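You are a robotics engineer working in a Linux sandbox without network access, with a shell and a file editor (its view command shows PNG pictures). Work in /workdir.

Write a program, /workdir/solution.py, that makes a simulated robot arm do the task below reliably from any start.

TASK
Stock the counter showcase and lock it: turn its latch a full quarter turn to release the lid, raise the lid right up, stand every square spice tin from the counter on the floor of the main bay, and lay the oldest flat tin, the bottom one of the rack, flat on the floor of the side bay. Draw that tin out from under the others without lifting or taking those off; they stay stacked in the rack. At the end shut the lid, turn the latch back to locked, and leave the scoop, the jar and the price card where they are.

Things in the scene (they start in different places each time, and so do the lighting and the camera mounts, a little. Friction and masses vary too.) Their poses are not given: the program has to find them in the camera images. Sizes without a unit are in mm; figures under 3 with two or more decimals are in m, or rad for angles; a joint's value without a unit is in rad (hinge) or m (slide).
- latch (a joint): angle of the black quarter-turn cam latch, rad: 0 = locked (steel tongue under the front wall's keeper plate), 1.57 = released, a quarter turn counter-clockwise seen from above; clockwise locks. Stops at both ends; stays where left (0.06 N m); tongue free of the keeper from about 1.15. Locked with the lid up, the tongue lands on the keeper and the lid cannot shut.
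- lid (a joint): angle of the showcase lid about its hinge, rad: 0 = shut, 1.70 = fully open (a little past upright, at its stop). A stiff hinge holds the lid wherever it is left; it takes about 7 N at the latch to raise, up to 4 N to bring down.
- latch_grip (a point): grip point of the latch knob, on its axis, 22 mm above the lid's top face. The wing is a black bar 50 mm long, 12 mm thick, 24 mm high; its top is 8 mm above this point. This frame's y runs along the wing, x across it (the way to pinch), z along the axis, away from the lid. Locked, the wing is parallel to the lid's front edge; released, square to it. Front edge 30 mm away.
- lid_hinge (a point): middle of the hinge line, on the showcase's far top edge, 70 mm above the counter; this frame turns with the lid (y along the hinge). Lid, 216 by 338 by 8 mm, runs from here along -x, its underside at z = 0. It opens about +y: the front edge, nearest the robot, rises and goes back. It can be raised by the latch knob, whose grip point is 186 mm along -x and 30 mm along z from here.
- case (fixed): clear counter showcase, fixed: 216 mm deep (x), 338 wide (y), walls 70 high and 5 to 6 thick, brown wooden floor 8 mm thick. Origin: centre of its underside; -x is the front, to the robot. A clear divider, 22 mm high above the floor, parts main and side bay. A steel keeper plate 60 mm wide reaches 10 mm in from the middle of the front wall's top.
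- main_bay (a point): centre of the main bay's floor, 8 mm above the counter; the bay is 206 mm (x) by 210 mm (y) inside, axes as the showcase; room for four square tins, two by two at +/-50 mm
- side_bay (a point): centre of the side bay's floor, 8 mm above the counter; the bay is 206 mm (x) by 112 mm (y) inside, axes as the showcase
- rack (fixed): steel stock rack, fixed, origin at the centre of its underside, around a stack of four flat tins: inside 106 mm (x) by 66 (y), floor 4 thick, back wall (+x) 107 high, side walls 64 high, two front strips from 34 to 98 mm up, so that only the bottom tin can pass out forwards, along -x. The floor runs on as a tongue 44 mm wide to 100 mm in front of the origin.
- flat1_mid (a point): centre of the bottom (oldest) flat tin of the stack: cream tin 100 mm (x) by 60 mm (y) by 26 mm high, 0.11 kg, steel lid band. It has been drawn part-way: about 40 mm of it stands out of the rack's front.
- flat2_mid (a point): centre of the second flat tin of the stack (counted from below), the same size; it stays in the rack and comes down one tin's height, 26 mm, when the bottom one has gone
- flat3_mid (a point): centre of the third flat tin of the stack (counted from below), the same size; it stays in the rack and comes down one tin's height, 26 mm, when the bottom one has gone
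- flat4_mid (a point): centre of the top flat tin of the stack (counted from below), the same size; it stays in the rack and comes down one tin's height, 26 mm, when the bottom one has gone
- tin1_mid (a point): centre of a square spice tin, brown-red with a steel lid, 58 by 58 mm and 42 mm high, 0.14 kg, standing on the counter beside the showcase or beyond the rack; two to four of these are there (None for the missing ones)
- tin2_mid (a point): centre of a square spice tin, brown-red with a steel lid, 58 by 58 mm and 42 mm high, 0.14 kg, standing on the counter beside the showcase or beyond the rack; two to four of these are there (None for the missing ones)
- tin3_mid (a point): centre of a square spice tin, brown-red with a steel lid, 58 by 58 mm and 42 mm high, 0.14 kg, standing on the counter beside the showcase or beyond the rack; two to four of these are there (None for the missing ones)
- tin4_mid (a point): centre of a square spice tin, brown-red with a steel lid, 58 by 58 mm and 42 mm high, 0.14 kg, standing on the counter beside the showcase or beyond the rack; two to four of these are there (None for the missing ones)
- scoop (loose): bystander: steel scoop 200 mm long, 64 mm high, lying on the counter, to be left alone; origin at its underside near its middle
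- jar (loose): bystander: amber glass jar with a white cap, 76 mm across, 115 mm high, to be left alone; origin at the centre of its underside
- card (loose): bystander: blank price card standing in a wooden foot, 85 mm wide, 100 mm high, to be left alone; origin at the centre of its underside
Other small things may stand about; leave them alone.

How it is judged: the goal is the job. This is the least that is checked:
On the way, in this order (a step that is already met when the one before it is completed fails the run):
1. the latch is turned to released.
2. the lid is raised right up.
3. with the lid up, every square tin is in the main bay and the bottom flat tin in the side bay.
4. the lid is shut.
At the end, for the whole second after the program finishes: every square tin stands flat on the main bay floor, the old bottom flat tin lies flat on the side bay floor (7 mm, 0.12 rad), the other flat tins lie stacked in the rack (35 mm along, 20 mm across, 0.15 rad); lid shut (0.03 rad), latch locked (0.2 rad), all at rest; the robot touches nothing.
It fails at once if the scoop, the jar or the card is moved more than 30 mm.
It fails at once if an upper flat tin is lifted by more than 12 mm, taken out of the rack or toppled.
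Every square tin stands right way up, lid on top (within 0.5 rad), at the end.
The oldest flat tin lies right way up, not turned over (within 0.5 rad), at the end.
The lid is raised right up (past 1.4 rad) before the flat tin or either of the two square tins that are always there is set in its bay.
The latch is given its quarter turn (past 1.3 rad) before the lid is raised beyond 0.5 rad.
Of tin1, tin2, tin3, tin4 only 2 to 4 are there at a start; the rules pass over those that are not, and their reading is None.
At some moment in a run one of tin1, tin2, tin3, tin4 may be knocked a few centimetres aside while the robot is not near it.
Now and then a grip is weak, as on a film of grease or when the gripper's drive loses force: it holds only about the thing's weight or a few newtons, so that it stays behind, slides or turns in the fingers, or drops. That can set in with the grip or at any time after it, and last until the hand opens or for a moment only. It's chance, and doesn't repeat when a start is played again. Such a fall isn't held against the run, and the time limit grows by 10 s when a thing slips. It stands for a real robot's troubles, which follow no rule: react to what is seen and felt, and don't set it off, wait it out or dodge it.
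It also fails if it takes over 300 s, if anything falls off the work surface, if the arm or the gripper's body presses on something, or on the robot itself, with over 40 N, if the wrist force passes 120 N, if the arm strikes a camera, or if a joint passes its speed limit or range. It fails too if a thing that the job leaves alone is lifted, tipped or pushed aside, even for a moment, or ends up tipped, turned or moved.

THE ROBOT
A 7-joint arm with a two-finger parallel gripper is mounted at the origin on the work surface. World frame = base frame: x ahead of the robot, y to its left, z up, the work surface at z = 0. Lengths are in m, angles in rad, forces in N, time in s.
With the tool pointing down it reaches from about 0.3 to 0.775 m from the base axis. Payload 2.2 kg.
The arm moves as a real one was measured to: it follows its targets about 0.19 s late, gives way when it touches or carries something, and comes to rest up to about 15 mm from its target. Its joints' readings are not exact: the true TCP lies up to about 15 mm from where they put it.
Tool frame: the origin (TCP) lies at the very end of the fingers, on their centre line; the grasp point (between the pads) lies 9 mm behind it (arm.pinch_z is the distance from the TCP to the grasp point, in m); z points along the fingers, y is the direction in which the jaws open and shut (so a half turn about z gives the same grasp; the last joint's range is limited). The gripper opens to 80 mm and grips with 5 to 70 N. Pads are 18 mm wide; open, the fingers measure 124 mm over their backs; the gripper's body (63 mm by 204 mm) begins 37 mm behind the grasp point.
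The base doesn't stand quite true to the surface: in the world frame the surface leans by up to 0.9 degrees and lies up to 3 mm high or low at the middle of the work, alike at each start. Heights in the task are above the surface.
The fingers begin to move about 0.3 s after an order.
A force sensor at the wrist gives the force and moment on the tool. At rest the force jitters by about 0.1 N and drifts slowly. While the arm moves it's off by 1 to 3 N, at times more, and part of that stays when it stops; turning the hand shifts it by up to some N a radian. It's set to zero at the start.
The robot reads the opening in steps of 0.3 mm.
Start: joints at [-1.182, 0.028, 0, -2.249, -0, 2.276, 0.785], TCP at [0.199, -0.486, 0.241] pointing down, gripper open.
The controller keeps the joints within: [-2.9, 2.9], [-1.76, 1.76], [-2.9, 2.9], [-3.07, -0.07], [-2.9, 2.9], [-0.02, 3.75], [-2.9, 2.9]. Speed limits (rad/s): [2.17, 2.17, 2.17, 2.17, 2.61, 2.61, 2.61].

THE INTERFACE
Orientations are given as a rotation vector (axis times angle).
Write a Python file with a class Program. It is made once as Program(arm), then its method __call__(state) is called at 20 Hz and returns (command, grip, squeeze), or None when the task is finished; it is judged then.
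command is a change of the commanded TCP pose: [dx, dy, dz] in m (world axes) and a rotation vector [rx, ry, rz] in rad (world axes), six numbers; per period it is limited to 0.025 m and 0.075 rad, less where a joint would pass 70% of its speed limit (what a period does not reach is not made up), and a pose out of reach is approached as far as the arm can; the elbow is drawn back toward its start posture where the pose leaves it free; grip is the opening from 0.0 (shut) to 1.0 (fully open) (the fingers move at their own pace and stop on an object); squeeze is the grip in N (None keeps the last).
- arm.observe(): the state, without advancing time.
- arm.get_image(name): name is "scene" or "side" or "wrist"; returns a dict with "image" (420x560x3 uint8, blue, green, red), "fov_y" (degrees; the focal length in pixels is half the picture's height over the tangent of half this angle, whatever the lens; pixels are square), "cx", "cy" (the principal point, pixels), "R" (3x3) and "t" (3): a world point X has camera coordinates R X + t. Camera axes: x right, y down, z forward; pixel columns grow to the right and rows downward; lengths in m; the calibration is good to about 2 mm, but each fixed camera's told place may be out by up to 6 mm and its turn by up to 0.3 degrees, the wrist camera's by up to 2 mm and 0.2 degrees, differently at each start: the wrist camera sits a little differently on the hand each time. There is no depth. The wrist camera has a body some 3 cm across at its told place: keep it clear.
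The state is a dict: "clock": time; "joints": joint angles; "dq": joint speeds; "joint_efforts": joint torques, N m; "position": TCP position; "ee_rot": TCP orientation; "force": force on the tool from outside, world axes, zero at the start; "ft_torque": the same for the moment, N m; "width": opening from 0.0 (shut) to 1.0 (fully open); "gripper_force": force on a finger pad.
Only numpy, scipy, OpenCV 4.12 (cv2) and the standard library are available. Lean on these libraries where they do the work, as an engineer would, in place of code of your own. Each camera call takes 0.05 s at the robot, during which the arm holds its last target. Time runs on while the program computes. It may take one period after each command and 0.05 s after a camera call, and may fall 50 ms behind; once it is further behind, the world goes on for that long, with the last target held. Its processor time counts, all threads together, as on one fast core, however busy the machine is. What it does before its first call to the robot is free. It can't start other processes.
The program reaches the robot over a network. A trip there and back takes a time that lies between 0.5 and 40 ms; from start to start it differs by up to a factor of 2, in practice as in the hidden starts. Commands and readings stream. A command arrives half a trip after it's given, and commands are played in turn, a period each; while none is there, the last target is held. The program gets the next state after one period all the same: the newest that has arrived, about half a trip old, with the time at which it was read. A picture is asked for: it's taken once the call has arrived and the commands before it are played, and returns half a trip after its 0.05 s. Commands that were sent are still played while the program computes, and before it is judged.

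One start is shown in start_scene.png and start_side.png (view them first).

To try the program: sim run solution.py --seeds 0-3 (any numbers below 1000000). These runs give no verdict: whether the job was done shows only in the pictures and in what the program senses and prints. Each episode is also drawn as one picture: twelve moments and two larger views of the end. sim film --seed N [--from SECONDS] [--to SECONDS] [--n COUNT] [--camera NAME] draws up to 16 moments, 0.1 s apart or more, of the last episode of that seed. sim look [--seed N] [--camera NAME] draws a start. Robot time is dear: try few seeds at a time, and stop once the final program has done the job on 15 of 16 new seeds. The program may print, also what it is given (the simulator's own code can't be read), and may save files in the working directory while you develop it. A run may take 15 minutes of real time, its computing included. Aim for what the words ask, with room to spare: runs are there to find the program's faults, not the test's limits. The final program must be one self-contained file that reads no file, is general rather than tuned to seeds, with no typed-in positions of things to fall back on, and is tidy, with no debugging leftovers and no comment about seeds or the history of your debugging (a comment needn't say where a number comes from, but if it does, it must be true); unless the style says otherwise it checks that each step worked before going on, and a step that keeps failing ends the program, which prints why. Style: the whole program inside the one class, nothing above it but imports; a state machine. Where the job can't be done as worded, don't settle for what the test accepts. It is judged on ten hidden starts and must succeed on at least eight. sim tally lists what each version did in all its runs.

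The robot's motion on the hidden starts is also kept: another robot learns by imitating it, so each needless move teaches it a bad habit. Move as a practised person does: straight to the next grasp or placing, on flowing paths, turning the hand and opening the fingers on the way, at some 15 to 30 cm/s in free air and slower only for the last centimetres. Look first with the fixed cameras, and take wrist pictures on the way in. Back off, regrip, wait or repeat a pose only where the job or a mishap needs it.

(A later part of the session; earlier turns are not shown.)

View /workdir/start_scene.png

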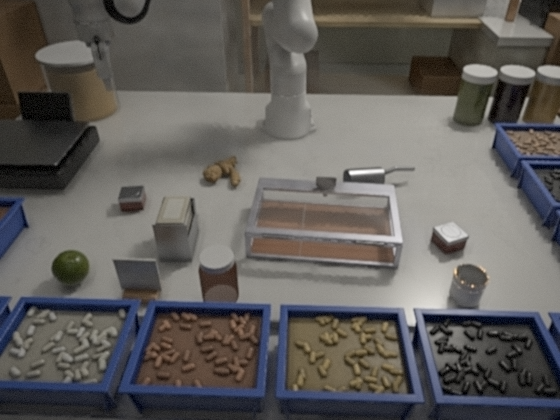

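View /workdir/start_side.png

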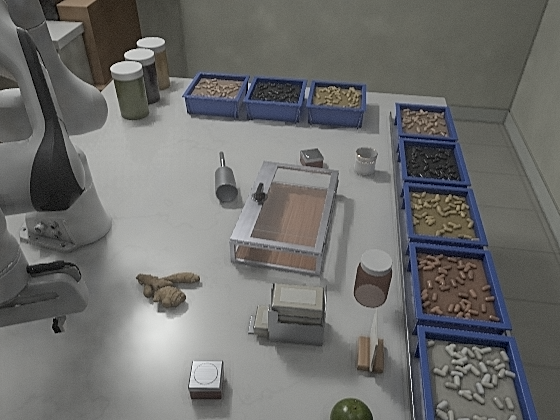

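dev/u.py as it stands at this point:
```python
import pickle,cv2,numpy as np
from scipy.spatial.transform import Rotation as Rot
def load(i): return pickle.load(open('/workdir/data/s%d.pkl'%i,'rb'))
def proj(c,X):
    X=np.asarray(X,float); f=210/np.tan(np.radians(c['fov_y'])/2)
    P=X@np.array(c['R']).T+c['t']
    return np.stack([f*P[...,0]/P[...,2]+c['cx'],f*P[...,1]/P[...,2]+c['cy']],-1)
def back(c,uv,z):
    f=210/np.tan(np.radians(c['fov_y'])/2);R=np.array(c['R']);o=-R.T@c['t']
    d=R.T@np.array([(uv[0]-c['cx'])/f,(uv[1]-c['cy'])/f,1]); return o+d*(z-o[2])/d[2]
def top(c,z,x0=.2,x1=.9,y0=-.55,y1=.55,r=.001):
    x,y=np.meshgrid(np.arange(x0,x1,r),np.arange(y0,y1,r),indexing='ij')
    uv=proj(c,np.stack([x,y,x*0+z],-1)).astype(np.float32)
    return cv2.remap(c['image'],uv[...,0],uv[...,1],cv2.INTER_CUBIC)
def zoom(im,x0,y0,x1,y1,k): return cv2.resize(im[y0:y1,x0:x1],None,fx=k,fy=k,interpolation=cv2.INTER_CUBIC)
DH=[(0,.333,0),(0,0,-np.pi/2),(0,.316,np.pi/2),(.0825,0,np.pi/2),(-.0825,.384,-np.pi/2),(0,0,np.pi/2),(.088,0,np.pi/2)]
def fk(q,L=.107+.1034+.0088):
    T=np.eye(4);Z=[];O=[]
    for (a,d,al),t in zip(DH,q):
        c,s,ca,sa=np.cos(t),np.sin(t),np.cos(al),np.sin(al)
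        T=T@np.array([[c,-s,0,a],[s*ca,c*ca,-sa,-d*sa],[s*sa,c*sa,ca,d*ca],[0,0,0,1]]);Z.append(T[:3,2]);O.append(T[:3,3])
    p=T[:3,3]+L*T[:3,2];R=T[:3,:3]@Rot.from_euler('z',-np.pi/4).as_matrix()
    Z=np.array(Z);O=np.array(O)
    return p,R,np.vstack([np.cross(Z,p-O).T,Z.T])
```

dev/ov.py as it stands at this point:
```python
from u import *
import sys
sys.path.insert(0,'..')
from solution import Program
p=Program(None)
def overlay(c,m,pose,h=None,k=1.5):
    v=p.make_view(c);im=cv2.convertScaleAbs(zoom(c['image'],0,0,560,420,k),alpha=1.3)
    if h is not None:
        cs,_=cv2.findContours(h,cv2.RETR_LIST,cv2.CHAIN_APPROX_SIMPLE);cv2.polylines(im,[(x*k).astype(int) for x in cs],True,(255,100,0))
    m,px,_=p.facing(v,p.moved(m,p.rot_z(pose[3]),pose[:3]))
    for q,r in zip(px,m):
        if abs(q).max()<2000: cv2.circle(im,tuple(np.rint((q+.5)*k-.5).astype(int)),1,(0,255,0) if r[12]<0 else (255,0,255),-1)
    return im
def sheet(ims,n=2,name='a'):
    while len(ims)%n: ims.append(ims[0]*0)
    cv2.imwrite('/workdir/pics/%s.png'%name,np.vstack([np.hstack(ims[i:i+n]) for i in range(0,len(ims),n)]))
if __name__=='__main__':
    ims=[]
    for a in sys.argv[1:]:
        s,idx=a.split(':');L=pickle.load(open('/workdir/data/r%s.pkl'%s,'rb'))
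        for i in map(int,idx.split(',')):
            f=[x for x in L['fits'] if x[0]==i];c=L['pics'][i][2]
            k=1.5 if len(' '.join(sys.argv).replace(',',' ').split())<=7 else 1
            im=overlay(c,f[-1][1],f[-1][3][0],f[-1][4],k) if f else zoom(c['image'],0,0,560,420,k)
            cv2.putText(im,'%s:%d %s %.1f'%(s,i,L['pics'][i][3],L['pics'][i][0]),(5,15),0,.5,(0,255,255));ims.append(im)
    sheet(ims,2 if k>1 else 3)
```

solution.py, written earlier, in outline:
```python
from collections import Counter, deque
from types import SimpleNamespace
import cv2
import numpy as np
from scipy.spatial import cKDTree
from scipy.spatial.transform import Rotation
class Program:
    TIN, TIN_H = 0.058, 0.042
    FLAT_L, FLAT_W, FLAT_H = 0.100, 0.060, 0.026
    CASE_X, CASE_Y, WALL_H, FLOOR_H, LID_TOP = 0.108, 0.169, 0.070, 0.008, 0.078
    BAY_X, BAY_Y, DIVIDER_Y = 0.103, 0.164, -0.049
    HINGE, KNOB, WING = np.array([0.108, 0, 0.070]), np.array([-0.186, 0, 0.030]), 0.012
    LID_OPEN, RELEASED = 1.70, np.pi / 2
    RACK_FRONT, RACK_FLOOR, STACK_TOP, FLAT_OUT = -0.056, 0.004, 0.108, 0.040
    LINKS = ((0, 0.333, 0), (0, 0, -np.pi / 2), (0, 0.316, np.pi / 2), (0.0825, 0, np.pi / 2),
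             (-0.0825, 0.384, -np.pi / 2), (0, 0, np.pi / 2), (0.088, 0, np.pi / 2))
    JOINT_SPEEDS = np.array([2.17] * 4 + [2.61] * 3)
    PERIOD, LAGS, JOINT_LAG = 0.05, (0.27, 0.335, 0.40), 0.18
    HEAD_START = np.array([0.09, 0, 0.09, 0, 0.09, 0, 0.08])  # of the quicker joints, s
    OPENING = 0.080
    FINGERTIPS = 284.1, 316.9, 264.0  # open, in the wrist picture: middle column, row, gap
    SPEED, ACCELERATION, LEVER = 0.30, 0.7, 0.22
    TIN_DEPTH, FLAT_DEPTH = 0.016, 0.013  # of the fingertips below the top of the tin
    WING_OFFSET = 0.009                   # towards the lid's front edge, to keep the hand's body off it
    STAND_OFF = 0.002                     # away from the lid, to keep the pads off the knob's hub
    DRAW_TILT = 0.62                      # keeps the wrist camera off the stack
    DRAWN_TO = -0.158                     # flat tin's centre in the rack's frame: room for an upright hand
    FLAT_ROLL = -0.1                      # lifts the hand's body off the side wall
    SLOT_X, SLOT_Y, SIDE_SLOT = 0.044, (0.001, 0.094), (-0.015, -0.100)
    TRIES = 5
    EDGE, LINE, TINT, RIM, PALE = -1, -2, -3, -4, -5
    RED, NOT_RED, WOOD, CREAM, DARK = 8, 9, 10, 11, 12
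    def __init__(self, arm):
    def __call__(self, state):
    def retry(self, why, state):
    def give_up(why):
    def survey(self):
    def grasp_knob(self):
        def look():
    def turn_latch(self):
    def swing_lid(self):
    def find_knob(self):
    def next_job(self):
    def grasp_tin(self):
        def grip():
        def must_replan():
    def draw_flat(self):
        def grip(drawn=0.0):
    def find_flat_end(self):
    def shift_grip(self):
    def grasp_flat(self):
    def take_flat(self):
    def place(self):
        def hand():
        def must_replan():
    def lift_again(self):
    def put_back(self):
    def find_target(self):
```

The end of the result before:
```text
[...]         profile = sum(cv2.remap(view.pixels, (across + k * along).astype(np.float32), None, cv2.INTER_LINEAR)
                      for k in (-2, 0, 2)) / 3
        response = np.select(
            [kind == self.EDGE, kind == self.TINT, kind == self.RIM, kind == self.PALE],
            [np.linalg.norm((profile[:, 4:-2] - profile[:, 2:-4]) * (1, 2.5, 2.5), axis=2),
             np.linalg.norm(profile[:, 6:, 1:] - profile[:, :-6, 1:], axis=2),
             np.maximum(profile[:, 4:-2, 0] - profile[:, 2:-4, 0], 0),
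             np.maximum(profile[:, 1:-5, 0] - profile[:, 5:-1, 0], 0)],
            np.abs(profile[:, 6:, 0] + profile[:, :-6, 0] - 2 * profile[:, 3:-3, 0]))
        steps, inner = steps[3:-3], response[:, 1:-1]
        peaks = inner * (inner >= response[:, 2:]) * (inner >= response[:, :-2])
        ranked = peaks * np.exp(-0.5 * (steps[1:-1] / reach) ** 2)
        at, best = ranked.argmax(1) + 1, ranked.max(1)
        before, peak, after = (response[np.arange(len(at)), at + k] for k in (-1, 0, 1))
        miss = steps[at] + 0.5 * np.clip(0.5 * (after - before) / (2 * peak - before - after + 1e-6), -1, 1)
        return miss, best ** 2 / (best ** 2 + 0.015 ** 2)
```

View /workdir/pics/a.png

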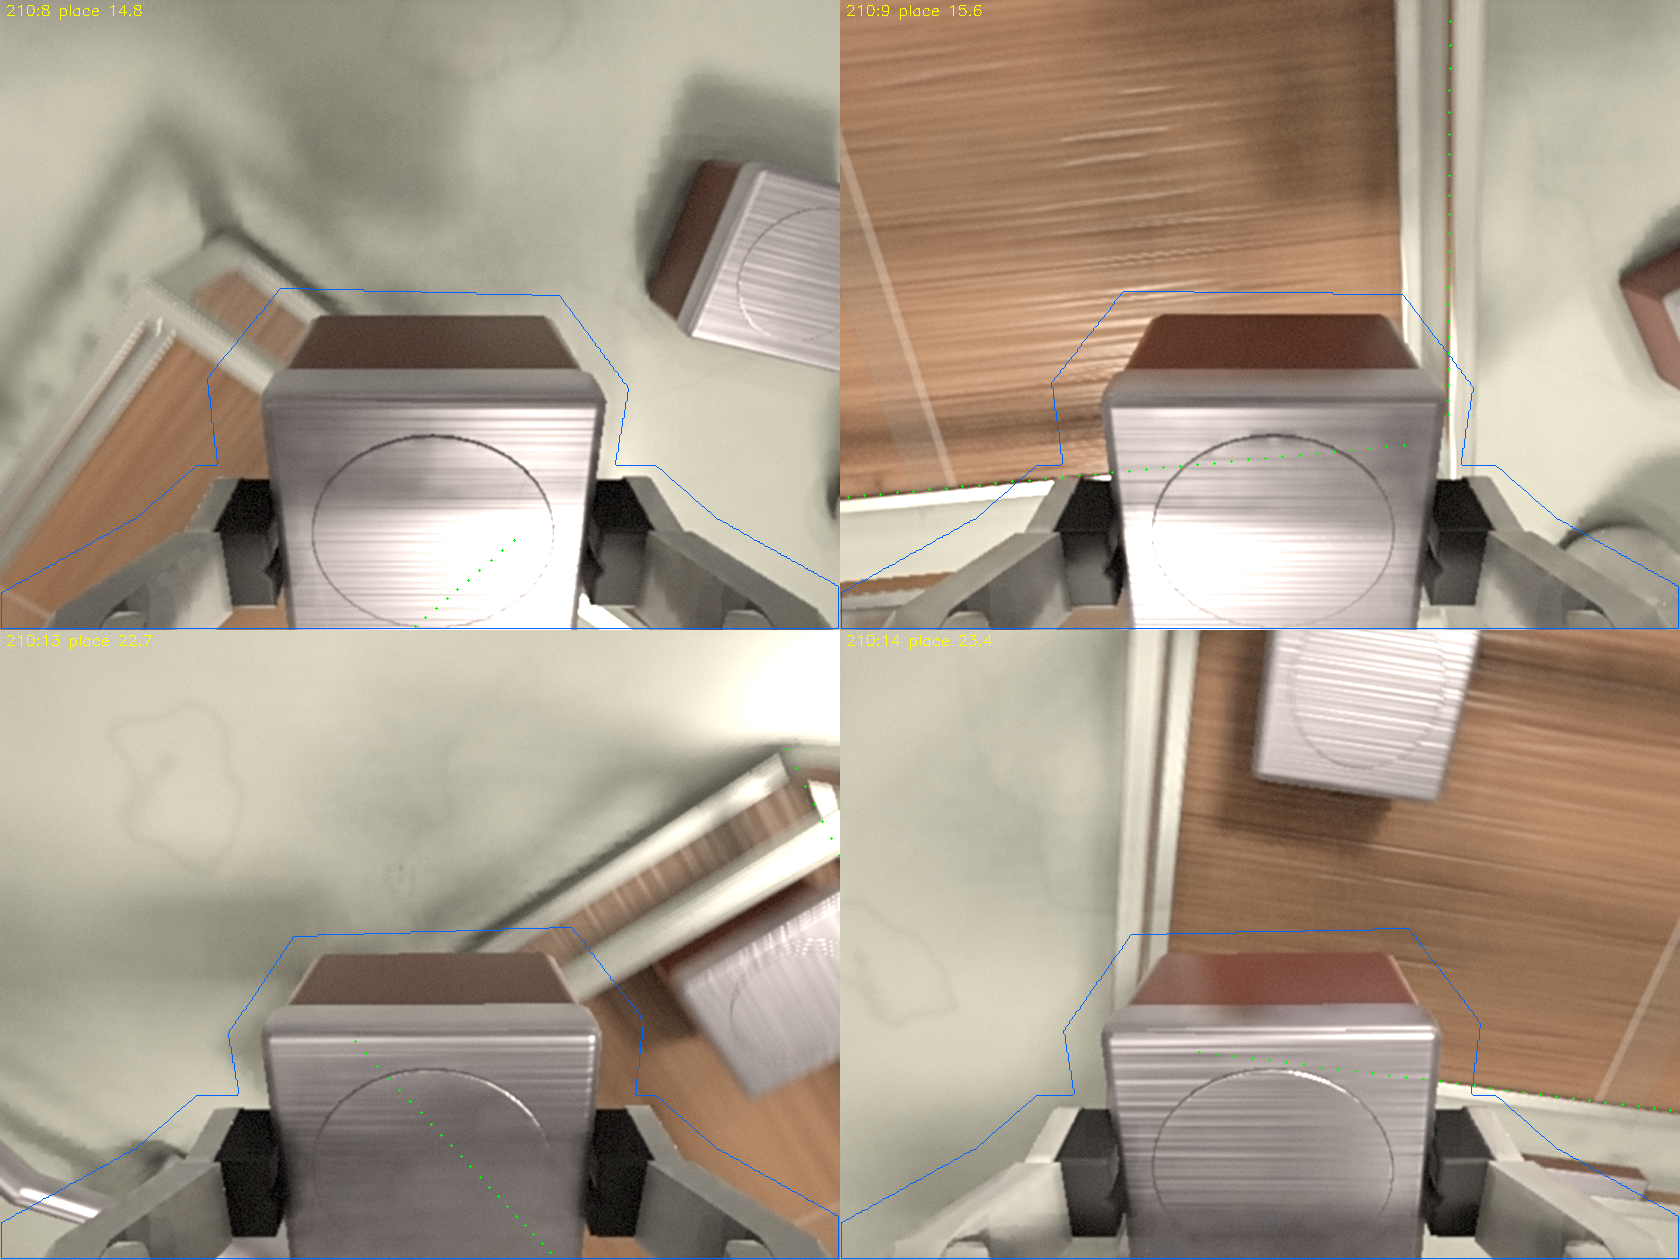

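```bash
cd /workdir/dev && cat > bay.py <<'E'
from u import *
import glob,os,sys
sys.path.insert(0,'..')
from solution import Program
from types import SimpleNamespace as NS
np.set_printoptions(precision=1,suppress=True,linewidth=200,floatmode='fixed')
def cases():
    out=[]
    for f in sorted(glob.glob('/workdir/data/r[0-9]*.pkl'),key=os.path.getmtime):
        L=pickle.load(open(f,'rb'))
        if 'final' not in L or L['final'].get('case_shut') is None: continue
        fits=[x for x in L['fits'] if len(x[1])==120 and L['pics'][x[0]][1]=='wrist']
        if not fits: continue
        w=[p for p in L['pics'] if p[1]=='wrist'][0]
        p=Program(NS(get_image=lambda n:w[2])); p.calibrate_wrist_camera()
        good=[x[3][0] for x in fits if x[3][2]>.4 and np.sqrt(np.diag(np.linalg.inv(x[3][1]+np.eye(4))))[:2].max()<.002]
        ref=np.median(good+[L['final']['case_shut'].pose],0)
        for i,m,p0,r,h in fits:
            c=L['pics'][i][2]
            out.append(NS(run=os.path.basename(f)[1:-4],i=i,t=L['pics'][i][0],name=L['pics'][i][3],c={**c,'t':c['t']-p.mount},neutral=p.neutral,h=h,ref=np.r_[ref[:2],p0[2],ref[3]]))
    return out
if not os.path.exists('/tmp/bay.pkl'): pickle.dump(cases(),open('/tmp/bay.pkl','wb'))
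C=pickle.load(open('/tmp/bay.pkl','rb'))
p=Program(None)
def model(lean=.07,band=(),out=()):
    r=p.rectangle
    m=np.vstack([r(p.BAY_X,p.BAY_Y,p.FLOOR_H,24,36,p.TINT,True)]+[r(p.BAY_X-d,p.BAY_Y-d,p.FLOOR_H,12,18,p.WOOD,True) for d in band]+[r(p.BAY_X+d,p.BAY_Y+d,p.FLOOR_H,12,18,p.NOT_RED,True) for d in out])
    m[:,6:12]=-m[:,6:12]-np.tile((0,0,lean),2); return m
def ev(m,label,show=False):
    rng=np.random.default_rng(0);E=[];S=[]
    for k in C:
        v=p.make_view(k.c,k.neutral);v.hidden=k.h
        for rep in range(2):
            th=NS(pose=k.ref+np.r_[rng.normal(0,.003,2),0,0],spread=np.diag([.007,.007,.001,.003])**2)
            seen=p.sight(v,th,m,(.015,.015,0),0); e=(th.pose-k.ref)[:2]*1000
            S.append(seen)
            if seen:
                E.append(np.abs(e).max())
                if show and E[-1]>9: print('  ',k.run,k.i,k.name,'%.1f'%k.t,e)
    E=np.array(E);print(label,'n',len(S),'seen %.2f'%np.mean(S),'median %.1f'%np.median(E),'>7:',(E>7).sum(),'>9:',(E>9).sum(),'>12:',(E>12).sum())
if __name__=='__main__':
    print(len(C),len({k.run for k in C}))
    ev(model(),'old',True)
    ev(model(band=(.004,.009)),'band',True)
    ev(model(band=(.003,.008),out=(.002,)),'band+out',True)
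    ev(model(0.0,band=(.004,.009)),'band lean0',True)
E
time python3 bay.py
```

```text
217 25
   1 14 place 22.8 [ 4.1 17.5]
   1 46 place 63.2 [ -0.6 -15.6]
   3 16 place 24.0 [  0.2 -10.5]
   2 16 place 22.8 [12.9  3.0]
   6 14 place 21.9 [ 4.0 17.0]
   6 14 place 21.9 [ 3.3 15.3]
   14 14 place 22.6 [ 7.1 17.8]
   14 15 place 23.0 [ 5.1 -9.5]
   14 15 place 23.0 [ 5.2 -9.4]
   17 10 place 24.0 [ 2.7 16.3]
   18 11 place 28.8 [ 6.9 13.9]
   18 11 place 28.8 [ 6.9 13.9]
   15 10 place 25.0 [12.0 -8.5]
   15 10 place 25.0 [12.1 -8.5]
   15 21 place 35.4 [ 10.4 -12.2]
   15 21 place 35.4 [ 10.3 -12.1]
   15 22 place 35.9 [  5.4 -10.9]
   15 22 place 35.9 [ 12.3 -11.6]
   22 9 place 15.7 [ 6.5 10.5]
   22 9 place 15.7 [ 6.4 10.5]
   22 28 place 46.1 [11.4 -1.1]
   22 28 place 46.1 [11.4 -1.1]
   19 9 place 16.0 [  5.8 -11.1]
   19 9 place 16.0 [  6.0 -11.1]
   20 9 place 16.5 [ 7.9 10.6]
   20 9 place 16.5 [16.2 10.7]
   104 23 place 39.5 [ 7.1 19.1]
   104 27 place 48.8 [ -1.0 -20.5]
   105 9 place 15.7 [-12.1  -1.6]
   210 9 place 15.6 [ 8.4 12.7]
   210 9 place 15.6 [ 8.3 12.7]
   210 24 place 44.4 [  2.2 -21.1]
old n 434 seen 0.59 median 2.9 >7: 42 >9: 32 >12: 20
   7 8 place 15.7 [-17.7  -0.4]
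   14 15 place 23.0 [ 5.1 -9.5]
   14 15 place 23.0 [ 5.2 -9.4]
   17 10 place 24.0 [ 2.6 18.5]
   18 11 place 28.8 [ 5.8 -9.0]
   18 11 place 28.8 [ 5.9 -9.1]
   15 10 place 25.0 [12.0 -8.5]
   15 10 place 25.0 [12.1 -8.5]
   15 21 place 35.4 [ 10.4 -12.2]
   15 21 place 35.4 [ 10.3 -12.1]
   15 22 place 35.9 [  5.4 -10.9]
   15 22 place 35.9 [  5.3 -10.8]
   19 9 place 16.0 [  5.8 -11.1]
   19 9 place 16.0 [  6.0 -11.1]
   105 9 place 15.7 [-12.2  -1.6]
   105 9 place 15.7 [-12.2  -1.6]
   105 21 place 35.5 [11.1  5.3]
   210 9 place 15.6 [ 9.7 -8.4]
   210 9 place 15.6 [ 9.6 -8.4]
band n 434 seen 0.57 median 2.7 >7: 28 >9: 19 >12: 7
   3 16 place 24.0 [  0.1 -17.8]
   2 16 place 22.8 [13.4 10.7]
   2 16 place 22.8 [12.8  3.0]
   14 14 place 22.6 [ 7.1 17.8]
   14 15 place 23.0 [ 5.1 -9.5]
   14 15 place 23.0 [ 5.2 -9.4]
   18 11 place 28.8 [ 5.8 -9.0]
   18 11 place 28.8 [ 5.9 -9.1]
   15 10 place 25.0 [12.0 -8.5]
   15 10 place 25.0 [12.1 -8.5]
   15 21 place 35.4 [ 10.4 -12.2]
   15 21 place 35.4 [ 10.3 -12.2]
   15 22 place 35.9 [  5.3 -10.9]
   15 22 place 35.9 [  5.3 -10.8]
   22 9 place 15.7 [ 6.5 10.5]
   22 9 place 15.7 [ 6.4 10.5]
   19 9 place 16.0 [  5.8 -11.1]
   19 9 place 16.0 [  6.0 -11.1]
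   105 9 place 15.7 [-12.1  -1.6]
   105 21 place 35.5 [11.0  5.3]
   210 9 place 15.6 [ 9.7 -8.4]
   210 9 place 15.6 [ 9.6 -8.4]
band+out n 434 seen 0.58 median 2.7 >7: 31 >9: 22 >12: 8
   1 9 place 16.1 [11.7 21.1]
   1 9 place 16.1 [11.7 21.1]
   3 23 place 35.5 [  0.2 -19.5]
   2 16 place 22.8 [12.3 -6.6]
   2 16 place 22.8 [12.2 -6.5]
   5 9 place 16.1 [ 4.4 14.8]
   14 15 place 23.0 [ 5.1 -9.5]
   14 15 place 23.0 [ 5.2 -9.4]
   14 34 place 52.7 [ -1.5 -11.3]
   17 16 place 33.0 [-17.5  -1.6]
   18 11 place 28.8 [ 5.8 -9.0]
   18 11 place 28.8 [ 5.9 -9.1]
   18 36 place 67.6 [-17.5   0.7]
   15 10 place 25.0 [11.9 -8.3]
   15 10 place 25.0 [12.0 -8.3]
   15 21 place 35.4 [ 10.4 -12.2]
   15 21 place 35.4 [ 10.3 -12.1]
   15 22 place 35.9 [  5.4 -10.9]
   15 22 place 35.9 [  5.3 -10.8]
   19 9 place 16.0 [  5.8 -11.1]
   19 9 place 16.0 [  6.0 -11.1]
   105 9 place 15.7 [-16.1  -2.8]
   105 9 place 15.7 [-16.1  -2.8]
   105 21 place 35.5 [-11.0   4.2]
   105 21 place 35.5 [-10.7   4.2]
   210 9 place 15.6 [ 9.5 -8.1]
   210 9 place 15.6 [ 9.4 -8.1]
band lean0 n 434 seen 0.64 median 2.9 >7: 42 >9: 27 >12: 13

real	0m18.430s
user	0m15.917s
sys	0m2.942s
```

```bash
cd /workdir/dev && cat > bay2.py <<'E'
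from bay import *
from ov import overlay,sheet
m=model(band=(.004,.009))
ims=[]
for run,i in (('7',8),('14',15),('17',10),('18',11),('15',10),('15',21),('19',9),('105',9),('105',21),('210',9),('210',14),('210',24)):
    k=[k for k in C if k.run==run and k.i==i][0]
    v=p.make_view(k.c,k.neutral);v.hidden=k.h
    th=NS(pose=k.ref.copy(),spread=np.diag([.007,.007,.001,.003])**2)
    s=p.sight(v,th,m,(.015,.015,0),0)
    im=overlay(k.c,m,th.pose,k.h,1);cv2.putText(im,'%s:%d %s %s'%(run,i,s,(th.pose-k.ref)[:2]*1000),(5,15),0,.5,(0,0,255));ims.append(im)
sheet(ims,3)
# apparent offset by camera heading
for k in C:
    if k.name!='place': continue
    v=p.make_view(k.c,k.neutral);v.hidden=k.h
    th=NS(pose=k.ref.copy(),spread=np.diag([.007,.007,.001,.003])**2)
    s=p.sight(v,th,m,(.015,.015,0),0)
    R=np.array(k.c['R']);yaw=np.arctan2(-R[0,0],-R[0,1])
    print(k.run,k.i,'%.1f'%k.t,'yaw %.1f'%yaw,'eye',p.to_local(k.ref,v.eye)*1000,s,(th.pose-k.ref)[:2]*1000 if s else '') if k.run in('210','104','105','19','15','14','22') else 0
E
python3 bay2.py
```

View /workdir/pics/a.png

```text
14 7 15.1 yaw -2.5 eye [-65.0 267.6 214.0] False 
14 8 15.5 yaw -2.9 eye [-51.9 174.7 224.9] False 
14 14 22.6 yaw 3.0 eye [-58.2 120.9 226.3] False 
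14 15 23.0 yaw 3.0 eye [-46.1  55.0 232.9] True [ 5.2 -9.3]
14 21 31.6 yaw -0.5 eye [  6.0 -74.8 230.0] True [-1.8 -2.9]
14 22 31.9 yaw -0.3 eye [ 16.3 -33.6 232.7] True [-0.7 -2.5]
14 28 40.9 yaw -0.0 eye [  7.6  -4.1 236.5] True [ 0.0 -3.0]
14 29 41.1 yaw -0.1 eye [ 18.2  47.0 234.8] True [ 0.1 -2.3]
14 33 52.5 yaw -0.1 eye [  -0.1 -190.0  212.4] False 
14 34 52.7 yaw -0.1 eye [  22.4 -140.5  221.7] False 
15 9 24.3 yaw -2.2 eye [-81.4 224.5 220.3] False 
15 10 25.0 yaw -3.0 eye [-37.3 107.0 224.1] True [12.0 -8.6]
15 21 35.4 yaw 3.1 eye [-32.6  95.8 230.5] True [ 10.3 -12.2]
15 22 35.9 yaw -3.1 eye [-21.2   7.2 226.6] True [  5.3 -10.9]
15 28 44.6 yaw -0.3 eye [ 25.9 -86.7 229.3] True [0.7 3.4]
15 29 45.2 yaw 0.1 eye [ 24.1  -6.5 217.2] True [-0.0  2.5]
15 35 54.0 yaw 0.2 eye [ 31.8  33.1 270.5] True [ 3.6 -0.5]
15 36 54.4 yaw 0.1 eye [ 25.1  86.6 225.2] True [4.3 0.8]
15 44 71.2 yaw 0.0 eye [  30.2 -188.9  213.0] False 
15 45 71.8 yaw 0.1 eye [ 51.8 -95.6 204.0] False 
22 8 15.1 yaw -2.3 eye [  2.8 242.3 218.5] False 
22 9 15.7 yaw -3.1 eye [-28.8 110.2 225.7] False 
22 15 24.4 yaw -0.4 eye [ 18.5 -65.5 230.8] True [ 1.1 -1.5]
22 16 24.9 yaw -0.1 eye [ 26.2  -8.4 225.3] True [3.1 0.0]
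22 22 34.1 yaw -0.0 eye [ 39.3  35.2 270.8] True [ 0.7 -5.0]
22 23 34.5 yaw -0.0 eye [ 31.0  87.1 223.5] True [ 2.2 -2.1]
22 27 45.6 yaw -0.1 eye [ -15.4 -175.8  220.4] False 
22 28 46.1 yaw -0.1 eye [ 46.8 -97.6 211.1] True [ 0.6 -1.5]
19 8 15.2 yaw -2.2 eye [-86.4 241.2 215.1] False 
19 9 16.0 yaw -3.0 eye [-40.8  98.8 225.4] True [  5.8 -11.1]
19 15 23.3 yaw -0.8 eye [ 37.7 239.2 216.0] False 
19 16 24.0 yaw -0.1 eye [ 41.3 104.7 225.7] True [-0.0 -6.5]
19 22 33.0 yaw 0.2 eye [ 41.1 -67.2 267.7] True [0.2 0.3]
19 23 33.5 yaw 0.1 eye [ 28.3  -7.8 222.4] True [-1.6 -2.1]
19 27 44.7 yaw 0.0 eye [  25.7 -206.1  212.1] False 
19 28 45.3 yaw 0.1 eye [ 51.0 -99.7 204.6] True [ 0.8 -0.1]
104 8 15.1 yaw -2.2 eye [-39.3 237.8 214.8] False 
104 9 15.8 yaw -3.0 eye [-68.7  80.6 224.5] True [ 6.0 -1.1]
104 13 23.1 yaw -3.1 eye [-88.1 102.9 223.1] True [8.4 0.0]
104 14 23.6 yaw -3.1 eye [-37.5  12.4 223.9] True [ 3.3 -2.4]
104 17 30.9 yaw -3.1 eye [-59.2  46.3 126.9] False 
104 18 31.3 yaw -3.1 eye [-53.4  48.6 171.6] True [ 0.8 -2.1]
104 22 39.0 yaw -3.1 eye [-92.3 198.3 218.0] False 
104 23 39.5 yaw -3.1 eye [-46.8 109.3 225.1] True [ 3.8 -1.8]
104 27 48.8 yaw -0.2 eye [  2.2 -82.5 236.9] True [0.4 5.4]
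104 28 49.2 yaw 0.0 eye [ 26.5  -8.7 219.0] True [2.4 5.4]
104 32 58.5 yaw 0.2 eye [ 24.1  33.1 270.7] True [0.7 2.1]
104 33 58.9 yaw 0.1 eye [ 28.4  88.9 222.8] True [1.8 3.7]
104 37 69.7 yaw 0.0 eye [  16.6 -197.0  211.9] False 
104 38 70.3 yaw 0.1 eye [ 46.9 -96.8 211.3] True [0.3 4.0]
105 8 15.1 yaw -2.4 eye [-92.0 221.6 214.7] False 
105 9 15.7 yaw -3.0 eye [-74.8  76.2 226.0] True [-12.1  -1.5]
105 13 24.3 yaw -0.3 eye [  0.4 -81.5 230.1] True [-1.4  4.7]
105 14 24.8 yaw -0.0 eye [ 19.3  -4.2 220.9] True [-0.3  3.2]
105 15 27.3 yaw -2.3 eye [-57.0  61.7 251.7] True [ 4.2 -2.1]
105 16 28.1 yaw -3.1 eye [-24.8   2.8 223.1] True [ 3.1 -4.6]
105 20 35.2 yaw -0.0 eye [ 61.4  49.1 129.9] False 
105 21 35.5 yaw -0.0 eye [ 66.6  52.8 166.1] True [11.5  5.2]
105 28 50.2 yaw -0.0 eye [ 33.6  42.1 271.9] True [-0.6  2.0]
105 29 50.6 yaw -0.0 eye [ 22.8  92.0 220.1] True [0.9 4.3]
105 33 61.9 yaw -0.0 eye [   8.4 -194.2  213.0] False 
105 34 62.5 yaw -0.0 eye [ 45.4 -93.8 210.8] True [-0.8  3.4]
210 8 14.8 yaw -2.3 eye [-77.4 248.1 214.0] False 
210 9 15.6 yaw -3.1 eye [-43.1 105.4 226.8] True [ 9.7 -8.4]
210 13 22.7 yaw -1.0 eye [  4.8 247.3 219.8] False 
210 14 23.4 yaw -0.2 eye [ 35.2 132.3 226.7] False 
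210 18 32.4 yaw -0.0 eye [ 44.9 -43.7 267.2] True [ 0.5 -0.3]
210 19 32.8 yaw -0.0 eye [ 35.4   0.6 226.0] True [2.0 0.3]
210 23 43.9 yaw -0.0 eye [ -17.2 -169.0  222.9] False 
210 24 44.4 yaw -0.0 eye [  42.8 -100.5  212.4] True [1.5 1.4]
```

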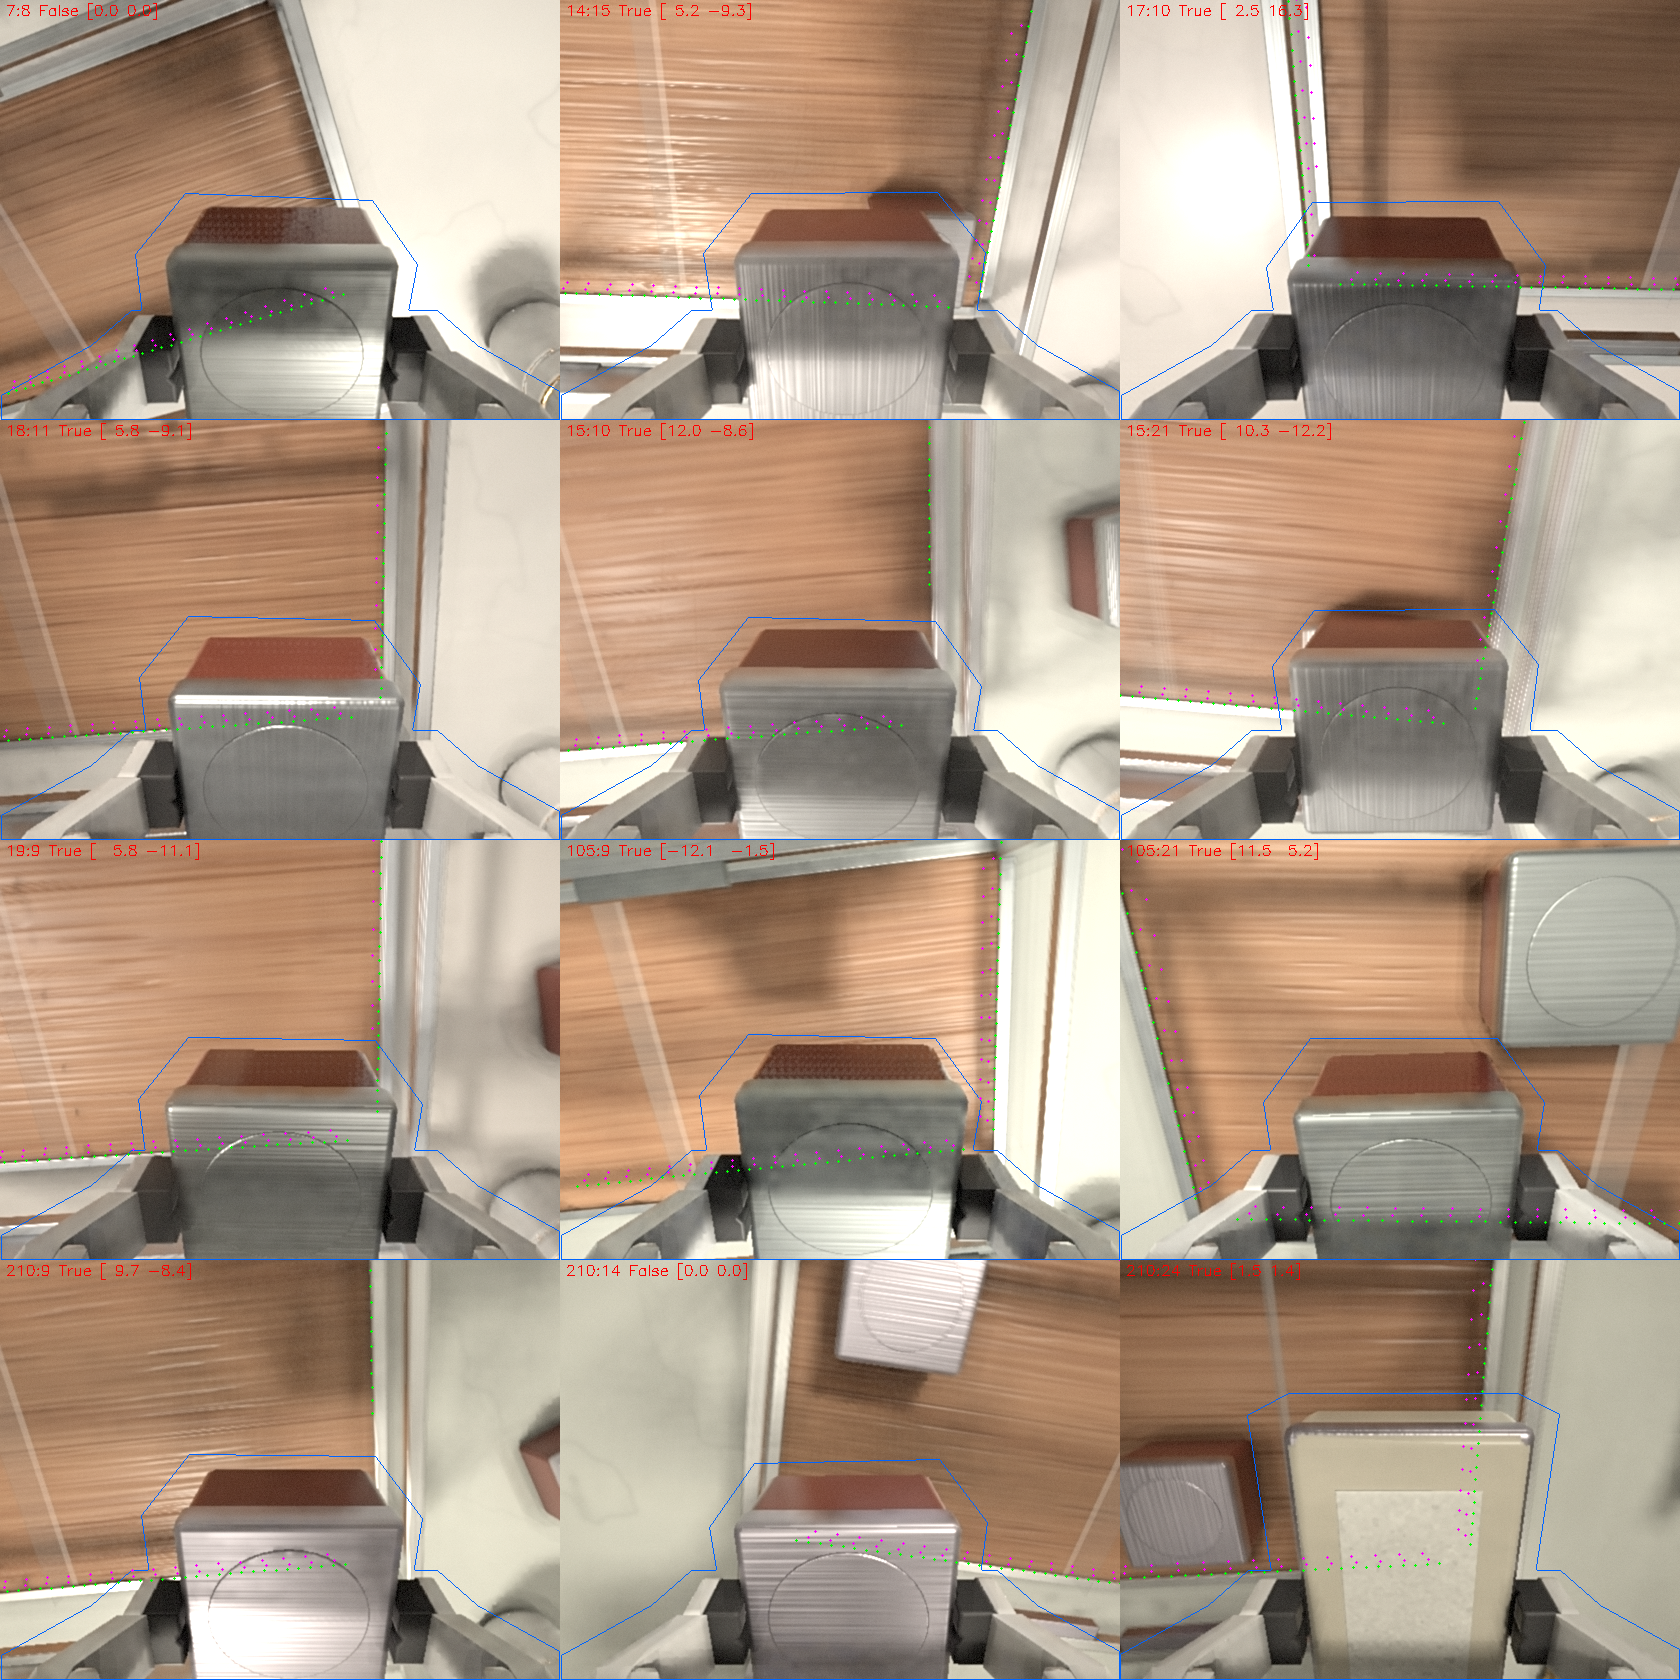

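```bash
cd /workdir/dev && cat > bay3.py <<'E'
from bay import *
def floor_end(self, view, pose, axis, side, thr=.12, dbg=None):
    half=np.array([self.BAY_X,self.BAY_Y])
    if side*self.to_local(pose,view.eye)[axis]>half[axis]-0.02: return None
    out=np.arange(-0.022,0.024,0.0005); along=np.arange(0.01-half[1-axis],half[1-axis]-0.01,0.004)
    points=np.full((len(along),len(out),3),self.FLOOR_H)
    points[...,axis],points[...,1-axis]=side*(half[axis]+out),along[:,None]
    pixel=self.project(view,self.to_world(pose,points)).astype(np.float32)
    red=cv2.remap(np.where(view.hidden,np.nan,view.pixels[...,1]),pixel,None,cv2.INTER_NEAREST,borderValue=np.nan)
    win=np.lib.stride_tricks.sliding_window_view
    ends=win(red>thr,20,axis=1)[:,:-4].all(2)&win(red<=thr,4,axis=1)[:,20:].all(2)
    found=out[20:-3][ends.argmax(1)[ends.any(1)]]
    if dbg is not None: dbg+=[pixel[i,20+ends[i].argmax()] for i in np.flatnonzero(ends.any(1))]
    return found
def floor_end2(self, view, pose, axis, side, thr=.12, dbg=None):
    half=np.array([self.BAY_X,self.BAY_Y])
    if side*self.to_local(pose,view.eye)[axis]>half[axis]-0.02: return np.zeros(0)
    out=np.arange(-0.028,0.022,0.0005); along=np.arange(0.01-half[1-axis],half[1-axis]-0.01,0.004)
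    points=np.full((len(along),len(out),3),self.FLOOR_H)
    points[...,axis],points[...,1-axis]=side*(half[axis]+out),along[:,None]
    pixel=self.project(view,self.to_world(pose,points)).astype(np.float32)
    red=cv2.remap(np.where(view.hidden,np.nan,view.pixels[...,1]),pixel,None,cv2.INTER_NEAREST,borderValue=np.nan)
    w=np.lib.stride_tricks.sliding_window_view(red,20,axis=1)
    ends=(w[...,:16]>thr).all(2)&(w[...,16:]<=thr).all(2)
    rows=np.flatnonzero(ends.any(1));cols=16+ends.argmax(1)[rows]
    if dbg is not None: dbg+=list(pixel[rows,cols])
    return side*out[cols]
def measure(v,pose,dbg=None,**kw):
    r=np.full(2,np.nan);n=[0,0]
    for axis in (0,1):
        f=np.concatenate([floor_end2(p,v,pose,axis,s,dbg=dbg,**kw) for s in(-1,1)])
        if len(f):
            agree=np.abs(f-f[:,None])<.002; b=agree[agree.sum(1).argmax()]; n[axis]=(b.sum(),len(f))
            if b.sum()>=8: r[axis]=f[b].mean()
    return r,n
if __name__=='__main__':
    from ov import sheet
    m=model(band=(.004,.009));ims=[];R=[];D=[]
    for k in C:
        v=p.make_view(k.c,k.neutral);v.hidden=k.h;dbg=[]
        r,n=measure(v,k.ref,dbg);R.append(r)
        th=NS(pose=k.ref.copy(),spread=np.diag([.07,.07,.001,.003])**2)
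        s=p.sight(v,th,m,(.015,.015,0),0);o=p.to_local(k.ref,th.pose[:3])[:2] if s else np.full(2,np.nan);D.append(r-o)
        if np.nanmax(np.r_[np.abs(r-o),0])>.004 or np.nanmax(np.r_[np.abs(r),0])>.013:
            print(k.run,k.i,k.name,r*1000,o*1000,n);im=k.c['image'].copy()
            for q in dbg: cv2.circle(im,tuple(q.astype(int)),2,(0,255,0),-1)
            cv2.putText(im,'%s:%d %s %s'%(k.run,k.i,r*1000,o*1000),(5,15),0,.5,(255,0,0),2);ims.append(im)
    R=np.array(R);print('seen',np.isfinite(R).mean(0),'diff',np.nanmedian(D,0)*1000,np.nanmedian(np.abs(D),0)*1000)
    sheet(ims[:12],3)
E
python3 bay3.py
```

View /workdir/pics/a.png

```text
3 16 place [-0.6 -2.6] [ -0.5 -18.0] [(np.int64(25), 25), (np.int64(29), 29)]
2 16 place [12.5 -5.7] [13.0  4.1] [(np.int64(20), 24), (np.int64(26), 26)]
9 27 place [-3.7  3.4] [ -3.6 -12.8] [(np.int64(13), 16), (np.int64(18), 18)]
17 10 place [2.6 0.3] [ 2.1 16.5] [(np.int64(17), 17), (np.int64(28), 28)]
19 22 place [-4.2  1.0] [0.2 0.4] [(np.int64(11), 15), (np.int64(42), 44)]
105 9 place [ 5.1 -1.6] [-13.0  -1.5] [(np.int64(58), 65), (np.int64(47), 47)]
seen [0.9 0.6] diff [ 0.3 -0.0] [0.5 0.3]
```

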